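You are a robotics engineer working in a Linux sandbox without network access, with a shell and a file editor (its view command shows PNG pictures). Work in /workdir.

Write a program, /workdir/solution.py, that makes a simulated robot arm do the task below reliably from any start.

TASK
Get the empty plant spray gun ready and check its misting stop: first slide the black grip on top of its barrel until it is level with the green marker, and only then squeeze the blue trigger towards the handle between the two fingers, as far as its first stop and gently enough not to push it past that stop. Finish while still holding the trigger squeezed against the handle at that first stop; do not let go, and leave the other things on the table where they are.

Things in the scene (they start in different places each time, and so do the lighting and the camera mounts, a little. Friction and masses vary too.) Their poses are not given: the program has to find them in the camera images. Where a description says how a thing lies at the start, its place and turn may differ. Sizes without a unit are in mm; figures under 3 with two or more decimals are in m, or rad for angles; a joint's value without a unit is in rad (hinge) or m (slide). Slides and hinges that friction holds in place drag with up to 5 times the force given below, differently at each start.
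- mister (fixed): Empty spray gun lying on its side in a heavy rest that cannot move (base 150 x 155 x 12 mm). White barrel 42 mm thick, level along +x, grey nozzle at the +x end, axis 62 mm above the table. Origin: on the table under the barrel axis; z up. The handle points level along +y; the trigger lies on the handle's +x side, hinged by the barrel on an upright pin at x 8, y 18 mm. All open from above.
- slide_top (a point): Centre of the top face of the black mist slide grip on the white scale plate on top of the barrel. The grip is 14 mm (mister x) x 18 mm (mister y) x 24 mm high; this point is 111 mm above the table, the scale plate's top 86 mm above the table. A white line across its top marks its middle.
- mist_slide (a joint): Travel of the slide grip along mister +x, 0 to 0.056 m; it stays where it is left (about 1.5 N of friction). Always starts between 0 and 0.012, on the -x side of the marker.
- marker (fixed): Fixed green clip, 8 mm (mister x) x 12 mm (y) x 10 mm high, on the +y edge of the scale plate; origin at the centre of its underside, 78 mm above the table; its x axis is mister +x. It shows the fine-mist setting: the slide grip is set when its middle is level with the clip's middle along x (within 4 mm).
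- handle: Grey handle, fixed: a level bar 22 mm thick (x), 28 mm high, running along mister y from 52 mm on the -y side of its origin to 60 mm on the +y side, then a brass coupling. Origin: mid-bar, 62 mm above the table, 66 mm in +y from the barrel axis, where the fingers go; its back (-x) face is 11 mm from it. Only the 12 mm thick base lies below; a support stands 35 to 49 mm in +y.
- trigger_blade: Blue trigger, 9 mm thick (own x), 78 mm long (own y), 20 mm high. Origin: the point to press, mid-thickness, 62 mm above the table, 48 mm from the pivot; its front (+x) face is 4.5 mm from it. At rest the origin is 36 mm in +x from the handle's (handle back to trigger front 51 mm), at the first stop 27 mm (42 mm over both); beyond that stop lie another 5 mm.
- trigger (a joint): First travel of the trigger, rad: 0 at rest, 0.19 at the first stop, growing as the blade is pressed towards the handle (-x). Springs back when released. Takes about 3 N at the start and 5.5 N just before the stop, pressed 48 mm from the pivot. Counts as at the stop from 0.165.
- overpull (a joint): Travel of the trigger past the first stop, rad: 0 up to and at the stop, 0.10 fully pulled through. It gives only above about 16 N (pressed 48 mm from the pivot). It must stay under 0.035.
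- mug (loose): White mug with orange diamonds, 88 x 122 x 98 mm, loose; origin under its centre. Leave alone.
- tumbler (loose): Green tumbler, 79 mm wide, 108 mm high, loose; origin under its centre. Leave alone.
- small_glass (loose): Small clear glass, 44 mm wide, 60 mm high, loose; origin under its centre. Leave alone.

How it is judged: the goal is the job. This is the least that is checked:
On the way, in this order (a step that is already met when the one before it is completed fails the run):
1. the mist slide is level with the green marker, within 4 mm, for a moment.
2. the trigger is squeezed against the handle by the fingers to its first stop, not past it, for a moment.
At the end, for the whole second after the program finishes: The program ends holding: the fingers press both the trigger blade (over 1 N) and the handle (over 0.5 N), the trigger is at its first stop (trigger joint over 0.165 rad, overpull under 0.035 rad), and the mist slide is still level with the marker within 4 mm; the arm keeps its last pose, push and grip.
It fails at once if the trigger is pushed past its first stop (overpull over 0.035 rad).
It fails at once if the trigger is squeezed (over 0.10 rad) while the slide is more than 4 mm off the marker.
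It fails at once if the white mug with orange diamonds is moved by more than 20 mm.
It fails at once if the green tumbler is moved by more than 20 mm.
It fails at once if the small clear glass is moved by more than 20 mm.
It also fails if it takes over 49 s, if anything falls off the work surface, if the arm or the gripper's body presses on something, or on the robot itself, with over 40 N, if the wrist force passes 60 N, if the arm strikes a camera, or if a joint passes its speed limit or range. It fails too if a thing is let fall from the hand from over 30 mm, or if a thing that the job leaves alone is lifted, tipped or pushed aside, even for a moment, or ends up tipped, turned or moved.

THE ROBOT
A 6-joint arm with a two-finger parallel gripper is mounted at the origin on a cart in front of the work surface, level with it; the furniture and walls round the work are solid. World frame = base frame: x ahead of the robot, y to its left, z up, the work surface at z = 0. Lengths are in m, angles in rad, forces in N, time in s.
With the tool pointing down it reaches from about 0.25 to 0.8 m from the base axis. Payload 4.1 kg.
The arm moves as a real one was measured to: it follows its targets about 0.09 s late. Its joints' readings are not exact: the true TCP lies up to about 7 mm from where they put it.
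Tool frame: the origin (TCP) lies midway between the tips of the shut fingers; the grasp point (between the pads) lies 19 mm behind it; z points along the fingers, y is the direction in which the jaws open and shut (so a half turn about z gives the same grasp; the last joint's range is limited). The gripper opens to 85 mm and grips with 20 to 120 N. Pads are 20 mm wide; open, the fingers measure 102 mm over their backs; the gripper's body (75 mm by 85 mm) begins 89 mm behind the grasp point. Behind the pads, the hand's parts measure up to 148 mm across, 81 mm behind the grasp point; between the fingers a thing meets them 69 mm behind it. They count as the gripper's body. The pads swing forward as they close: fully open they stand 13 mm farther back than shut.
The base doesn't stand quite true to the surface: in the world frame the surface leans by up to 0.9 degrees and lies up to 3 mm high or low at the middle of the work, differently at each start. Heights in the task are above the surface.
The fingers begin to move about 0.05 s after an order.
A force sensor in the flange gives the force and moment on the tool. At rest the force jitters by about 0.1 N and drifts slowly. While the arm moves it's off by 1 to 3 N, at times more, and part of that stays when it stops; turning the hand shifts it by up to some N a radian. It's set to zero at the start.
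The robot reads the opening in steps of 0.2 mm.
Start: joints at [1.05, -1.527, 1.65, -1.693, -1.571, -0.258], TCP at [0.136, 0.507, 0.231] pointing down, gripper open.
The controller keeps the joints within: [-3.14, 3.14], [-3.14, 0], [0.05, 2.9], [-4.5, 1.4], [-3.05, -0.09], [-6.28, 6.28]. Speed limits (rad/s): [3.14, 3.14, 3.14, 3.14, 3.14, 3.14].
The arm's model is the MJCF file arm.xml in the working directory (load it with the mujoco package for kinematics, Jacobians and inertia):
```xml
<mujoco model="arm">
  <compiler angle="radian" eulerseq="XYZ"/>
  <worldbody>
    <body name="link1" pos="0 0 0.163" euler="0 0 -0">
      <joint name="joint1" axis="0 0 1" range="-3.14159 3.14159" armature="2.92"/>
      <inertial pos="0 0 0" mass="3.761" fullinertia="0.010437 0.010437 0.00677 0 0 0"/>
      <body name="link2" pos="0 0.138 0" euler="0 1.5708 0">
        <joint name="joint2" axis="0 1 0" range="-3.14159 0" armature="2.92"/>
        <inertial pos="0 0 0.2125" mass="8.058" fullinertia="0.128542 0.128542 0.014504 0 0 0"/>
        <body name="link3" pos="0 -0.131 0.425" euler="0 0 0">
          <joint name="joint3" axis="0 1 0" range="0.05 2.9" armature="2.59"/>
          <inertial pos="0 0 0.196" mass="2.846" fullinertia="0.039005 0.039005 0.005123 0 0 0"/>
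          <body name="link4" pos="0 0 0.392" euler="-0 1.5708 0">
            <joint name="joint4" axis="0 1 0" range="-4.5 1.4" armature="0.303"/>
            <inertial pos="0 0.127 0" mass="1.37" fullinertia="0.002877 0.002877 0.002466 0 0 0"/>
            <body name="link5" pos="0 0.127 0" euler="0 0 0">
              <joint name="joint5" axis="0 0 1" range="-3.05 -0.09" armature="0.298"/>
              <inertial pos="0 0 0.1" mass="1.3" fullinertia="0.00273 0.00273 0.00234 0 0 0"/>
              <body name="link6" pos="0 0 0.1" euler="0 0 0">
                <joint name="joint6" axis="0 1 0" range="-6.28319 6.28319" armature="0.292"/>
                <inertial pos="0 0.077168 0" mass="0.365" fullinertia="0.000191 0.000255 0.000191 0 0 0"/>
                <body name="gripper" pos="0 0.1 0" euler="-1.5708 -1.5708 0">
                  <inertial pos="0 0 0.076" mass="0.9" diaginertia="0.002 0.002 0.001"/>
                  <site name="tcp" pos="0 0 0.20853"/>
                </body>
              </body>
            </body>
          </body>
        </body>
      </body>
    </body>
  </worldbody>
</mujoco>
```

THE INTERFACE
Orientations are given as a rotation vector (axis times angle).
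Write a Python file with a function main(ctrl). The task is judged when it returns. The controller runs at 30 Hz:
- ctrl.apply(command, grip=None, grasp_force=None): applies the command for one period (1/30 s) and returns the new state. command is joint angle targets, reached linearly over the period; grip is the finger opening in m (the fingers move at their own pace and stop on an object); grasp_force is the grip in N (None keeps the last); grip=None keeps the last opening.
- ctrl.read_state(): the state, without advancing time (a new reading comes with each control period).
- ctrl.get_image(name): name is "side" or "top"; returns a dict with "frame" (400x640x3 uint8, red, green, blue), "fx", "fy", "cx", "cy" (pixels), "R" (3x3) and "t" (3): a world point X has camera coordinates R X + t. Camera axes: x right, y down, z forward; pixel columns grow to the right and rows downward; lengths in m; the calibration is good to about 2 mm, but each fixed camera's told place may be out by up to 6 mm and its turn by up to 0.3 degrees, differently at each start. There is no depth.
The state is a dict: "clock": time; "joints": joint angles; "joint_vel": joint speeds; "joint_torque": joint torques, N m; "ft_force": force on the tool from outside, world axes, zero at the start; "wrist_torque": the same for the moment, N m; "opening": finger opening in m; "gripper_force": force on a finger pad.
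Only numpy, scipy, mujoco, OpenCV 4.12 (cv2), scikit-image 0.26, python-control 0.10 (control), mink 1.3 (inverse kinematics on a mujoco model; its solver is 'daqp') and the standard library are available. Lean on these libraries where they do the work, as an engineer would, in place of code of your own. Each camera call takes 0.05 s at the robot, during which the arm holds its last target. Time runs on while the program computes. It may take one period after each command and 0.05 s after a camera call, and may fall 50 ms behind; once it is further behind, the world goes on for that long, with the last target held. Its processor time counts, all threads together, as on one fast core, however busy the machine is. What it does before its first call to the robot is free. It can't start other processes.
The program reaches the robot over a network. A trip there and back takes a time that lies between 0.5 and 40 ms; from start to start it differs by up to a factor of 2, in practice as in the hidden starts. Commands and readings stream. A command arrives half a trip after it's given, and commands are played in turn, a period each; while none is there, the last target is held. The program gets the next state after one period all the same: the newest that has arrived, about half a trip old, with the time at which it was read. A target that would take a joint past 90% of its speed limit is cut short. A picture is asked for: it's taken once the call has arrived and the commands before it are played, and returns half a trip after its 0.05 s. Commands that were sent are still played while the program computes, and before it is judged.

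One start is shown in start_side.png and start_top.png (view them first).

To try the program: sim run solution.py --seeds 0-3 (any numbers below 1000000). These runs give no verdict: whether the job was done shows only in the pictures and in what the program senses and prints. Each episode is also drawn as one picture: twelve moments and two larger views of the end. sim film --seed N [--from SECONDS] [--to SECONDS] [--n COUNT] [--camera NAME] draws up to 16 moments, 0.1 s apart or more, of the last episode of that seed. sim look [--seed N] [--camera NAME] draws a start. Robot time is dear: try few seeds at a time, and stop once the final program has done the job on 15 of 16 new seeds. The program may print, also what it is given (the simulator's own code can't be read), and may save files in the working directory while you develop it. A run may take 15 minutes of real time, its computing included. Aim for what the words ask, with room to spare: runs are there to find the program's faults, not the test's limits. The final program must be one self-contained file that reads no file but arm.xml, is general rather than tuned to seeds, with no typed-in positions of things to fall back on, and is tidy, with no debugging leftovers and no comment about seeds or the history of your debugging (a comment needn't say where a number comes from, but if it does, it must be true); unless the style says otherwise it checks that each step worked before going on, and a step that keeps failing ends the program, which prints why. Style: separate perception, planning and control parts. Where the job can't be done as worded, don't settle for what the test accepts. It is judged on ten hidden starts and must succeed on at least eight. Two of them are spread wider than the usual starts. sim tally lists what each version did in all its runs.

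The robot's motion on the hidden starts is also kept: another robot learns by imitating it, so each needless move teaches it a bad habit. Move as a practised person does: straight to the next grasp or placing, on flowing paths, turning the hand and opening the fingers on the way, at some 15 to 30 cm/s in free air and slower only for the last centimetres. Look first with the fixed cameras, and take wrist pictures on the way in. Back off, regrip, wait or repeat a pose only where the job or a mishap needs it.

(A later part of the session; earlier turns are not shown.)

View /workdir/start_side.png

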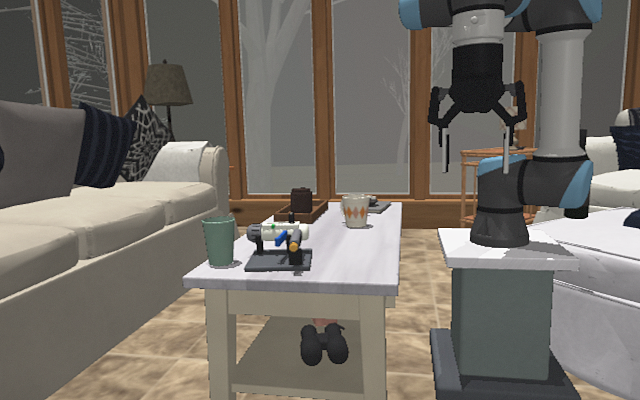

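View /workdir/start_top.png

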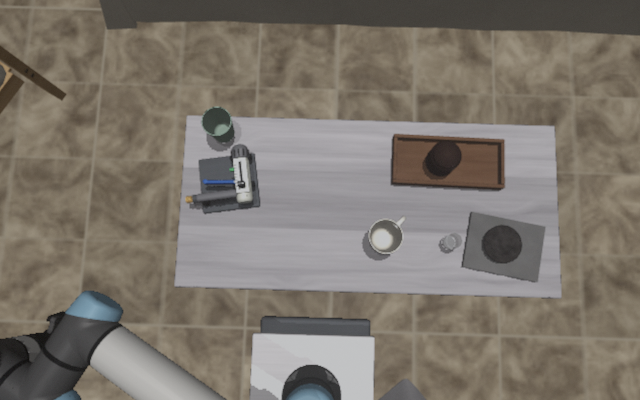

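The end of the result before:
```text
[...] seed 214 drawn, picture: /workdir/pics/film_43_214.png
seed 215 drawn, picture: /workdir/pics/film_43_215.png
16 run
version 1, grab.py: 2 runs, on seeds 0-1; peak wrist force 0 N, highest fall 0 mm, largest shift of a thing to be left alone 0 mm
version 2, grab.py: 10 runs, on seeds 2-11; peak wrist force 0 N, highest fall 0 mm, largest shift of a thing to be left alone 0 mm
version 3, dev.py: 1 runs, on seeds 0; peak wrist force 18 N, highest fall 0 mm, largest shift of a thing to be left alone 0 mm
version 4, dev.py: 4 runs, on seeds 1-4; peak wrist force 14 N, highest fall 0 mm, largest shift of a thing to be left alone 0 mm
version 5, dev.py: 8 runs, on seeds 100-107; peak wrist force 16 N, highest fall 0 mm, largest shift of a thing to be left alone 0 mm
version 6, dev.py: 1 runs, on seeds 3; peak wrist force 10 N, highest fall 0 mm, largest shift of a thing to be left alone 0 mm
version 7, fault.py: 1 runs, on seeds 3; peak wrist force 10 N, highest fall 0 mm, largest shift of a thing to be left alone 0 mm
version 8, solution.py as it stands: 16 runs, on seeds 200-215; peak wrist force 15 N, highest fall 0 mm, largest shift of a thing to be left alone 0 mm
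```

```bash
cd /workdir; python - <<'E'
import cv2,numpy as np
from scipy import ndimage as ni
C=[]
for s in(206,207,209,212,214):
    im=cv2.imread(f'pics/film_43_{s}.png')[675:];col=[]
    for k,h in enumerate((im[:,:600],im[:,600:])):
        f=h.astype('f4');t=cv2.blur(ni.white_tophat(f[...,0]-f[...,1] if k else f[...,1]-f[...,[0,2]].max(2),9 if k else 6),(3,3));t[:100]=0;t[330:]=0;t[:,:60]=0;t[:,400:]=0
        v,u=np.unravel_index(t.argmax(),t.shape);col.append(cv2.convertScaleAbs(cv2.resize(h[v-40:v+30,u-35:u+35],None,fx=5.5,fy=5.5,interpolation=cv2.INTER_CUBIC),alpha=1.5))
    C.append(np.vstack(col))
cv2.imwrite('pics/ends.png',np.hstack(C))
E
rm -f fault.py keep.py dev.py; sed -n '/- planning/,$p' solution.py
```

View /workdir/pics/ends.png

```text
# ------------------------------------------------------------------ planning

SLIDE_WIDTH = 14 * MM
SLIDE_TIP_HEIGHT = 97 * MM
SLIDE_APPROACH_OPENING = 54 * MM
HANDLE_APPROACH_OPENING = 76 * MM
HANDLE_BACK_X = -34 * MM
SHORT_OF_STOP_OPENING = 44.6 * MM
AT_STOP_OPENINGS = (40.5 * MM, 44.0 * MM)
SQUEEZE_POINT = np.array([HANDLE_BACK_X + SHORT_OF_STOP_OPENING / 2, 67 * MM, 43 * MM])


def hand_turn(gun, present):
    """Fingers down and jaws along the barrel, whichever way round is the smaller turn."""
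    options = [Rotation.from_matrix(np.column_stack([np.cross(jaws, -UP), jaws, -UP]))
               for jaws in (gun.axes[:, 0], -gun.axes[:, 0])]
    return min(options, key=lambda option: (option * present.inv()).magnitude())


def flowing_path(corners, speed, landing_speed=0.08, acceleration=0.9):
    """TCP places, one a period, from rest to rest along a spline that rounds the corners."""
    degree = min(2, len(corners) - 1)
    knots = np.r_[[0] * degree, np.linspace(0, 1, len(corners) - degree + 1), [1] * degree]
    points = BSpline(knots, np.array(corners), degree)(np.linspace(0, 1, 400))
    arc = np.r_[0, np.cumsum(np.linalg.norm(np.diff(points, axis=0), axis=1) + 1e-9)]
    bend = np.linalg.norm(np.gradient(np.gradient(points, arc, axis=0), arc, axis=0), axis=1)
    limit = np.minimum(speed, landing_speed + 4 * (arc[-1] - arc)) ** 2
    limit = np.minimum(limit, acceleration / (bend + 1e-6))
    limit[[0, -1]] = 0
    speeds = np.sqrt((limit + 2 * acceleration * np.abs(arc[:, None] - arc)).min(axis=1))
    times = np.r_[0, np.cumsum(2 * np.diff(arc) / (speeds[1:] + speeds[:-1]))]
    ticks = np.arange(-PERIOD, times[-1] + 3 * PERIOD, PERIOD)
    path = np.column_stack([np.interp(ticks, times, axis) for axis in points.T])
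    return ndimage.uniform_filter1d(path, 5, axis=0, mode="nearest")


def path_to_slide(start, goal):
    return flowing_path([start, goal + 110 * MM * UP, goal + 40 * MM * UP, goal], speed=0.30)


def path_to_handle(start, goal):
    top = start[2] + 38 * MM
    return flowing_path([start, np.r_[start[:2], top], np.r_[goal[:2], top], goal + 50 * MM * UP, goal],
                        speed=0.22)


# ------------------------------------------------------------------- control

LEAST_GRASP_FORCE = 20.0
TOUCH_FORCE = 0.25
YIELD_PER_NEWTON = 0.018 * MM
SQUEEZE_PER_NEWTON = 0.022 * MM
CREEP_STEP = 0.09 * MM
SLIDE_CLOSING_STEP = 1.8 * MM
SLIDE_TOLERANCE = 3 * MM
SIDE_VIEW_NOISE = 1.2 * MM
SLIDE_ATTEMPTS = 3
HOLD_TO_SPRING_RATIO = 1.7
HOLD_FORCE_RANGE = (7.5, 13.0)


def periods(seconds):
    return range(round(seconds / PERIOD))


class Arm:
    """Cartesian commands for the arm and its fingers."""

    def __init__(self, ctrl):
        model = mujoco.MjModel.from_xml_path("arm.xml")
        self.kinematics = mink.Configuration(model)
        self.task = mink.FrameTask("tcp", "site", position_cost=1.0, orientation_cost=1.0)
        self.limits = [mink.ConfigurationLimit(model)]
        self.ctrl = ctrl
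        self.state = ctrl.read_state()
        self.kinematics.update(np.array(self.state["joints"]))
        pose = self.kinematics.get_transform_frame_to_world("tcp", "site")
        self.place = pose.translation()
        self.turn = Rotation.from_matrix(pose.rotation().as_matrix())
        self.grip = self.state["opening"]
        self.free_forces = deque([self.state["ft_force"]], maxlen=4)

    @property
    def contact_force(self):
        """Force on the hand, counted from the last readings with nothing on the pads."""
        return self.state["ft_force"] - np.median(self.free_forces, axis=0)

    def pad_forces(self, jaw_axis):
        """Forces on the front and the rear pad: the gripper gives their mean, the wrist their difference."""
        half_difference = self.contact_force @ jaw_axis / 2
        return self.state["gripper_force"] + half_difference, self.state["gripper_force"] - half_difference

    def step(self):
        """Command the present place, turn and grip for one period."""
        turn = mink.SO3.from_matrix(self.turn.as_matrix())
        self.task.set_target(mink.SE3.from_rotation_and_translation(turn, self.place))
        for _ in range(2):
            rates = mink.solve_ik(self.kinematics, [self.task], PERIOD, "daqp", damping=1e-8, limits=self.limits)
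            self.kinematics.integrate_inplace(rates, PERIOD)
        self.state = self.ctrl.apply(self.kinematics.q.copy(), grip=self.grip, grasp_force=LEAST_GRASP_FORCE)
        if self.state["gripper_force"] < TOUCH_FORCE:
            self.free_forces.append(self.state["ft_force"])

    def close_yielding(self, amount):
        """Close the fingers by the amount for one period, while the hand gives way to the force on it."""
        self.grip -= amount
        if self.state["gripper_force"] >= TOUCH_FORCE:
            self.place = self.place + np.clip(YIELD_PER_NEWTON * self.contact_force, -0.4 * MM, 0.4 * MM)
        self.step()

    def follow(self, path, turn=None, grip=None):
        """Run along a path; the hand turns and the fingers move during its first three quarters."""
        turns = Slerp([0, 1], Rotation.concatenate([self.turn, self.turn if turn is None else turn]))
        grips = [self.grip, self.grip if grip is None else grip]
        for place, progress in zip(path, np.minimum(np.linspace(0, 4 / 3, len(path)), 1)):
            blend = (1 - np.cos(np.pi * progress)) / 2
            self.place, self.turn, self.grip = place, turns(blend), np.interp(blend, [0, 1], grips)
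            self.step()


def feel_for_slide(arm, jaw_axis):
    """Close until a finger meets the slide; returns the TCP place that is centred on it, or None."""
    while arm.state["opening"] > SLIDE_WIDTH - 4 * MM and arm.grip > SLIDE_CLOSING_STEP:
        arm.close_yielding(SLIDE_CLOSING_STEP)
        pad, push = arm.state["gripper_force"], arm.contact_force @ jaw_axis
        gap = max(arm.state["opening"] + SLIDE_CLOSING_STEP / 2 - SLIDE_WIDTH, 0) / 2
        if pad >= TOUCH_FORCE and (abs(push) > pad or gap < 1 * MM):
            return arm.place + np.sign(push) * gap * jaw_axis
    return None


def carry_slide(arm, goal):
    """Take the slide to the goal, closing on it on the way; returns whether it arrived between the pads."""
    arm.follow(flowing_path([arm.place, goal], speed=0.08), grip=SLIDE_WIDTH - 1 * MM)
    for _ in periods(0.07):
        arm.step()
    return arm.state["gripper_force"] > 2 and abs(arm.state["opening"] - SLIDE_WIDTH) < 2 * MM


def release_slide(arm):
    """Open the fingers until the side camera can see the slide between them."""
    arm.grip = HANDLE_APPROACH_OPENING
    for _ in periods(1.5):
        arm.step()
        if arm.state["opening"] > SLIDE_APPROACH_OPENING:
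            return
    raise StepFailed("the fingers do not open")


def set_slide(arm, gun):
    """Bring the slide level with the marker; where it is felt also corrects the gun's place along the barrel."""
    barrel = gun.axes[:, 0]
    arm.follow(path_to_slide(arm.place, gun.to_world([gun.slide_x, 0, SLIDE_TIP_HEIGHT])),
               hand_turn(gun, arm.turn), SLIDE_APPROACH_OPENING)
    for _ in range(SLIDE_ATTEMPTS):
        felt = feel_for_slide(arm, barrel)
        if felt is None:
            trouble = "the fingers closed without meeting the slide"
            release_slide(arm)
            arm.follow(flowing_path([arm.place, arm.place - 4 * MM * UP], speed=0.05))
        else:
            gun.origin = gun.origin + (gun.from_world(felt)[0] - gun.slide_x) * barrel
            held = carry_slide(arm, felt + (gun.marker_x - gun.slide_x) * barrel)
            release_slide(arm)
            error = slide_past_marker(View(arm.ctrl.get_image("side")), gun)
            if error is None and not held:
                raise StepFailed("the slide slipped from the fingers and is not to be seen at the marker")
            if error is None:
                print("Slide set by touch; the side camera cannot make it out.")
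                return
            if abs(error) < SLIDE_TOLERANCE:
                print(f"Slide set: seen {error / MM:+.1f} mm from the marker.")
                return
            trouble = f"the slide stands {error / MM:+.1f} mm from the marker"
            gun.slide_x = gun.marker_x + error - np.sign(error) * SIDE_VIEW_NOISE
        print(f"Not set yet: {trouble}.")
    raise StepFailed(trouble)


def take_up_trigger(arm, jaw_axis):
    """Close to just short of the first stop, one finger on the handle; returns the spring's force there."""
    for _ in periods(5):
        trigger, handle = arm.pad_forces(jaw_axis)
        left = arm.grip - SHORT_OF_STOP_OPENING
        if arm.state["opening"] < SHORT_OF_STOP_OPENING + 0.25 * MM and min(trigger, handle) > 1.5:
            return trigger
        force_room = HOLD_FORCE_RANGE[1] - max(trigger, handle)
        arm.close_yielding(max(min(1.5 * MM, left, 0.2 * left + 0.15 * MM, 0.15 * MM * force_room), 0))
    raise StepFailed("the fingers do not meet both the trigger and the handle")


def press_to_stop(arm, jaw_axis, hold_force):
    """Close until the trigger bears steadily on its first stop with the given force."""
    steady = 0
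    for _ in periods(6):
        trigger, handle = arm.pad_forces(jaw_axis)
        opening = arm.state["opening"]
        if opening < AT_STOP_OPENINGS[0]:
            raise StepFailed("no stop is felt where the trigger's first stop should be")
        lacking = hold_force - trigger
        firm = -2.0 < lacking < 0.8
        at_stop = firm and handle > trigger / 2 and opening < AT_STOP_OPENINGS[1]
        steady = steady + 1 if at_stop else 0
        if steady == 6:
            print(f"Holding at the first stop: {opening / MM:.1f} mm open, "
                  f"{trigger:.1f} N on the trigger, {handle:.1f} N on the handle.")
            return
        closing = SQUEEZE_PER_NEWTON * lacking
        arm.close_yielding(max(closing, CREEP_STEP) if lacking > 2 else closing)
    raise StepFailed("the squeeze does not settle at the first stop")


def squeeze_trigger(arm, gun):
    """The spring's force shows the finger's leverage on the trigger, so the holding force is scaled to it."""
    barrel = gun.axes[:, 0]
    arm.follow(path_to_handle(arm.place, gun.to_world(SQUEEZE_POINT)))
    spring_force = take_up_trigger(arm, barrel)
    press_to_stop(arm, barrel, np.clip(HOLD_TO_SPRING_RATIO * spring_force, *HOLD_FORCE_RANGE))


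def main(ctrl):
    arm = Arm(ctrl)
    try:
        gun = locate_gun(View(ctrl.get_image("top")))
        set_slide(arm, gun)
        squeeze_trigger(arm, gun)
    except StepFailed as failure:
        print(f"Stopped: {failure}.")
```

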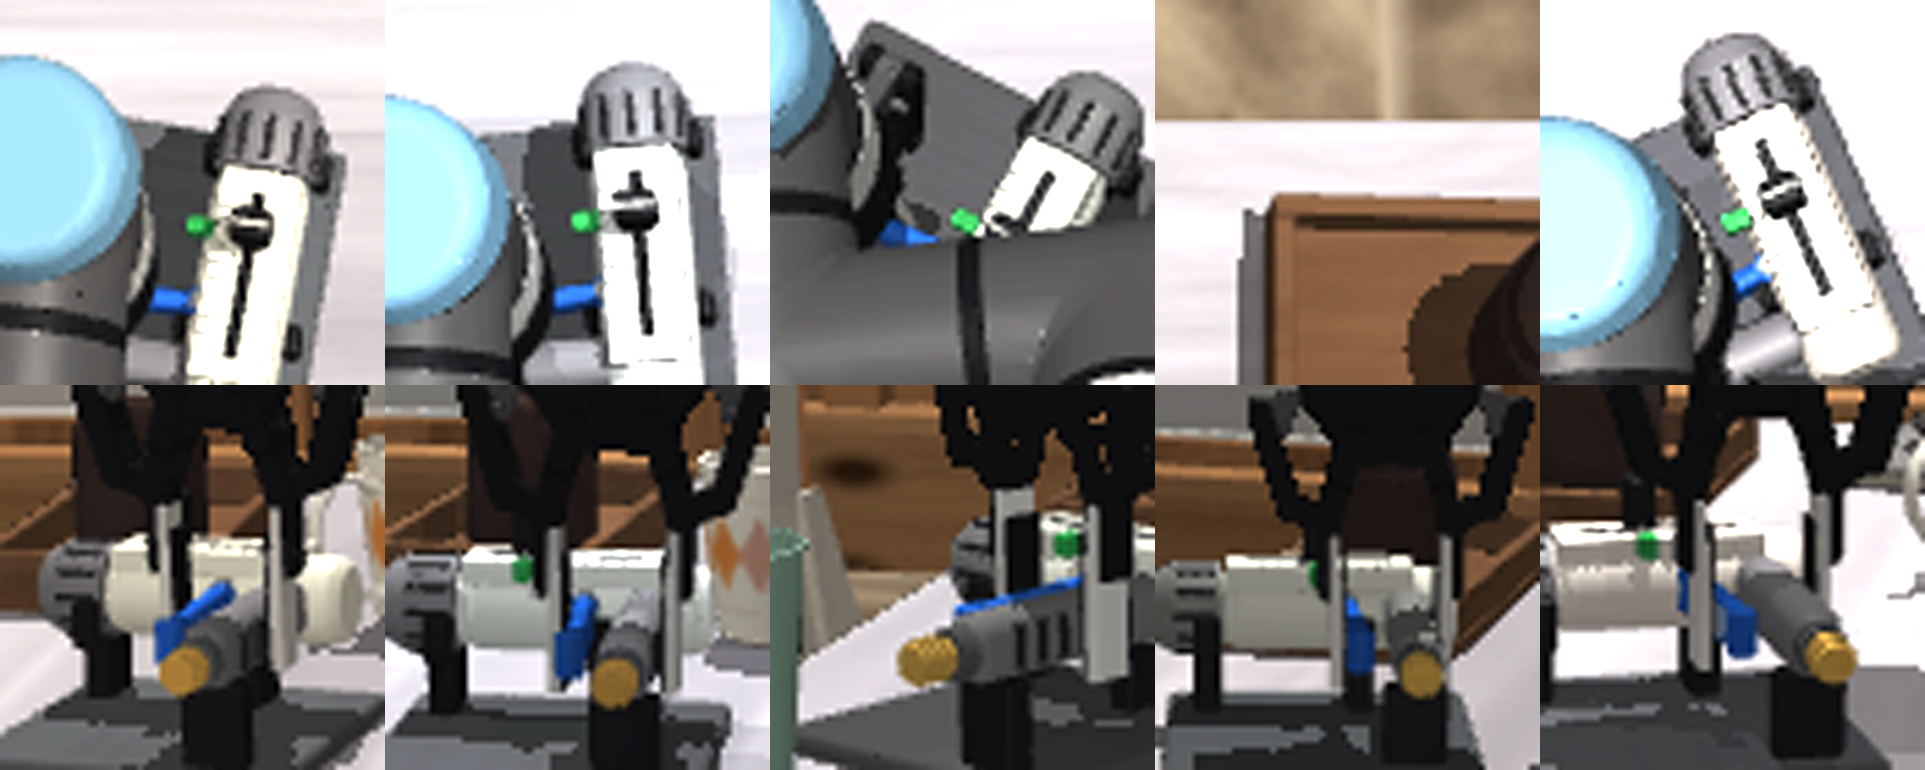

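```bash
cd /workdir; for s in 209 212; do p=$(sim film --seed $s --from 4.8 --to 5.7 --n 4 --camera side | grep -o '/workdir.*png'); cp $p pics/f$s.png; done; python - <<'E'
import cv2,numpy as np
from scipy import ndimage as ni
R=[]
for s in(209,212):
    h=cv2.imread(f'pics/f{s}.png');print(h.shape);f=h.astype('f4');t=cv2.blur(ni.white_tophat(f[...,0]-f[...,1],11),(3,3));L=[]
    for k in range(4):
        v,u=np.unravel_index(t.argmax(),t.shape);t[v-60:v+60,u-60:u+60]=0
        L.append(cv2.convertScaleAbs(cv2.resize(h[v-45:v+15,u-30:u+30],None,fx=7,fy=7,interpolation=cv2.INTER_CUBIC),alpha=2))
    R.append(np.hstack(L))
cv2.imwrite('pics/ends.png',np.vstack(R))
E
```

View /workdir/pics/ends.png

```text
(900, 1200, 3)
Traceback (most recent call last):
  File "<stdin>", line 8, in <module>
cv2.error: OpenCV(4.12.0) /io/opencv/modules/imgproc/src/resize.cpp:4208: error: (-215:Assertion failed) !ssize.empty() in function 'resize'
```

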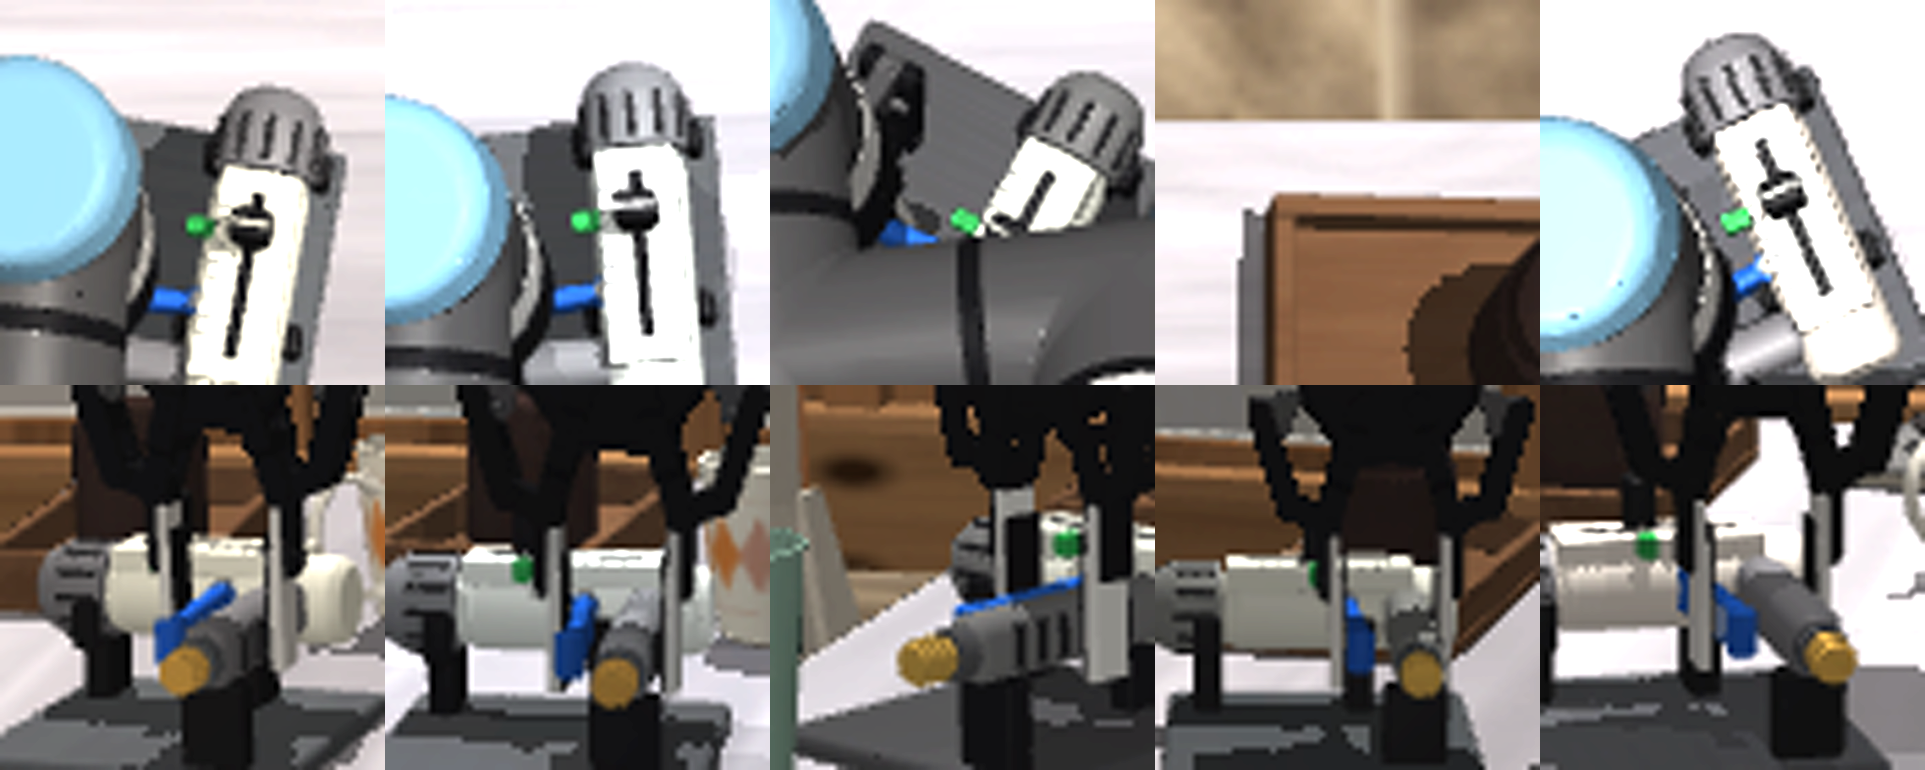

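```bash
cd /workdir; python - <<'E'
import cv2,numpy as np
R=[]
for s in(209,212):
    h=cv2.imread(f'pics/f{s}.png')
    R.append(np.hstack([cv2.convertScaleAbs(cv2.resize(h[y+190:y+290,x+200:x+320],None,fx=5.5,fy=5.5,interpolation=cv2.INTER_CUBIC),alpha=2) for y,x in((0,0),(0,600),(450,0))]))
cv2.imwrite('pics/ends2.png',np.vstack(R))
E
```

View /workdir/pics/ends2.png

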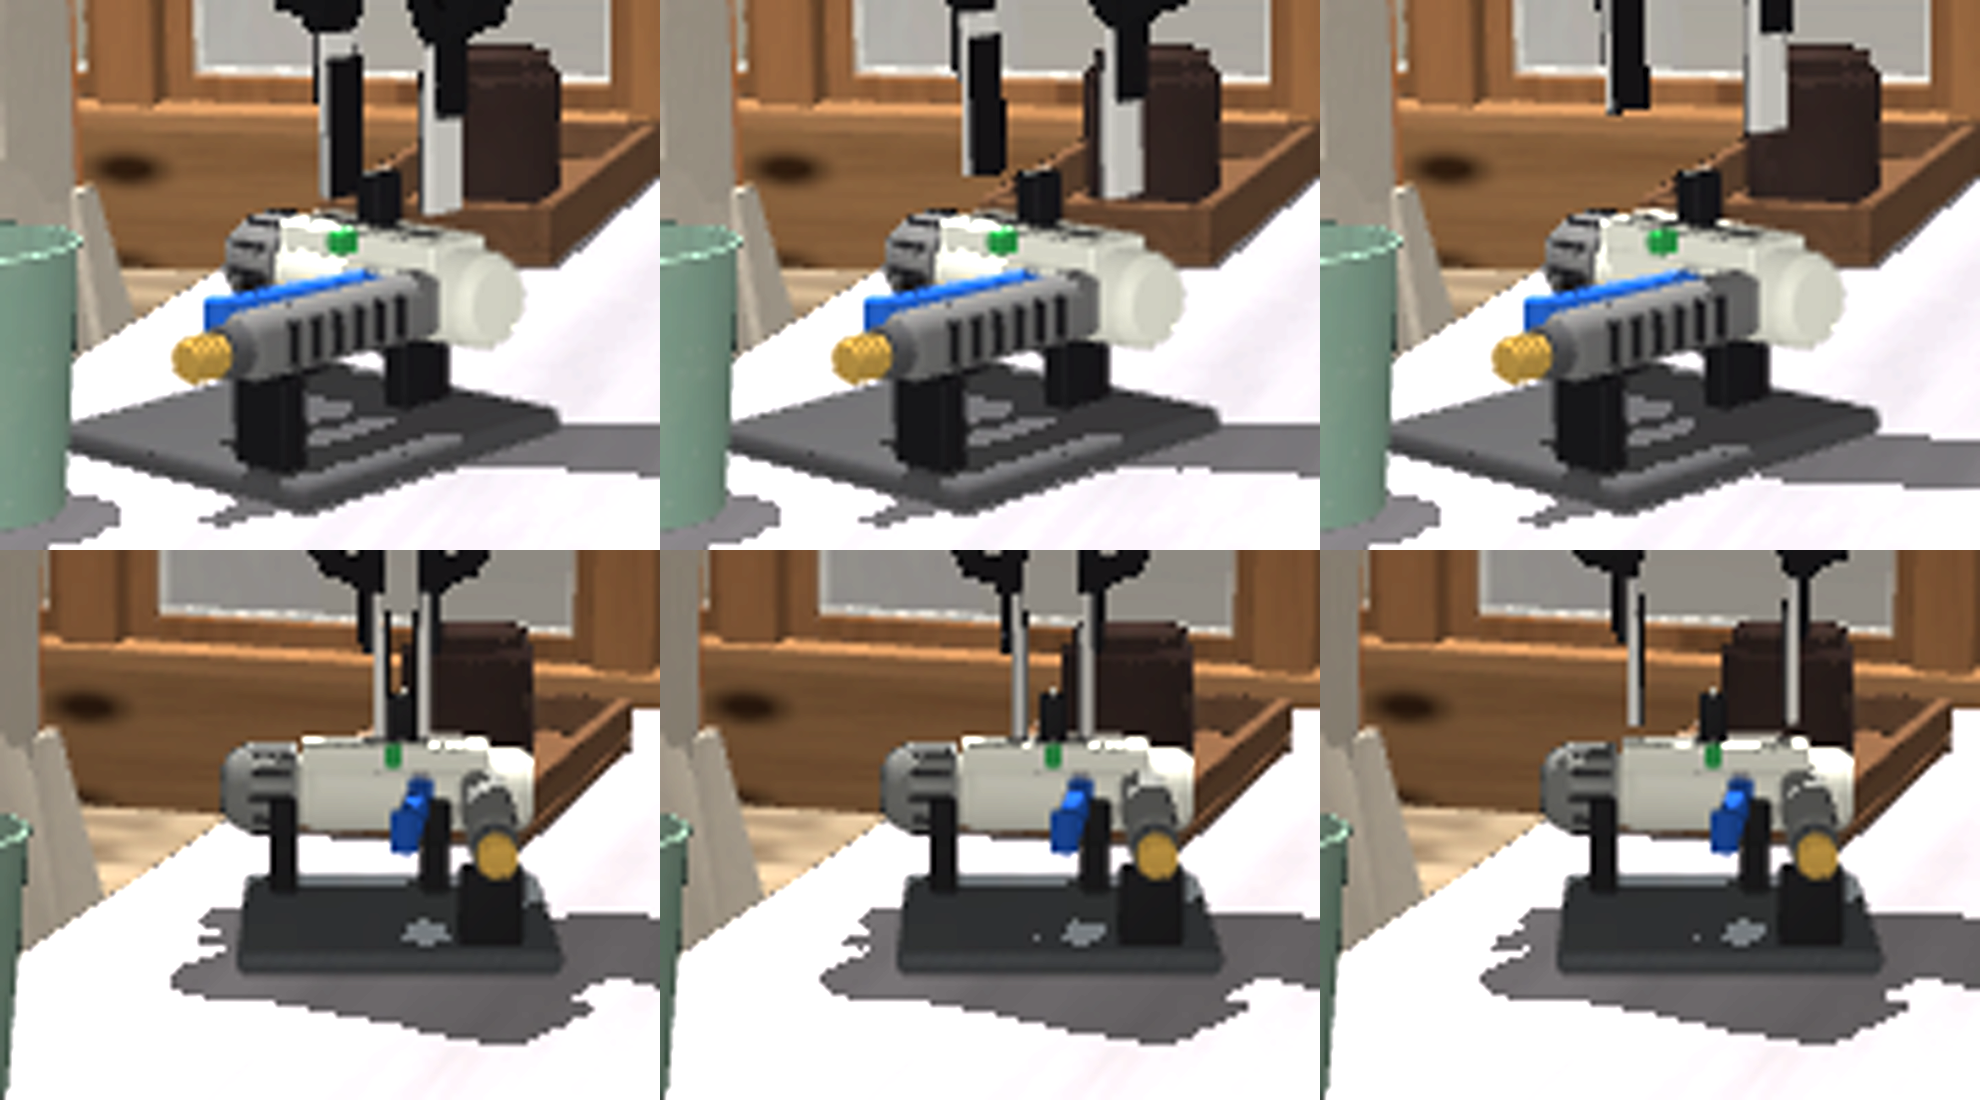

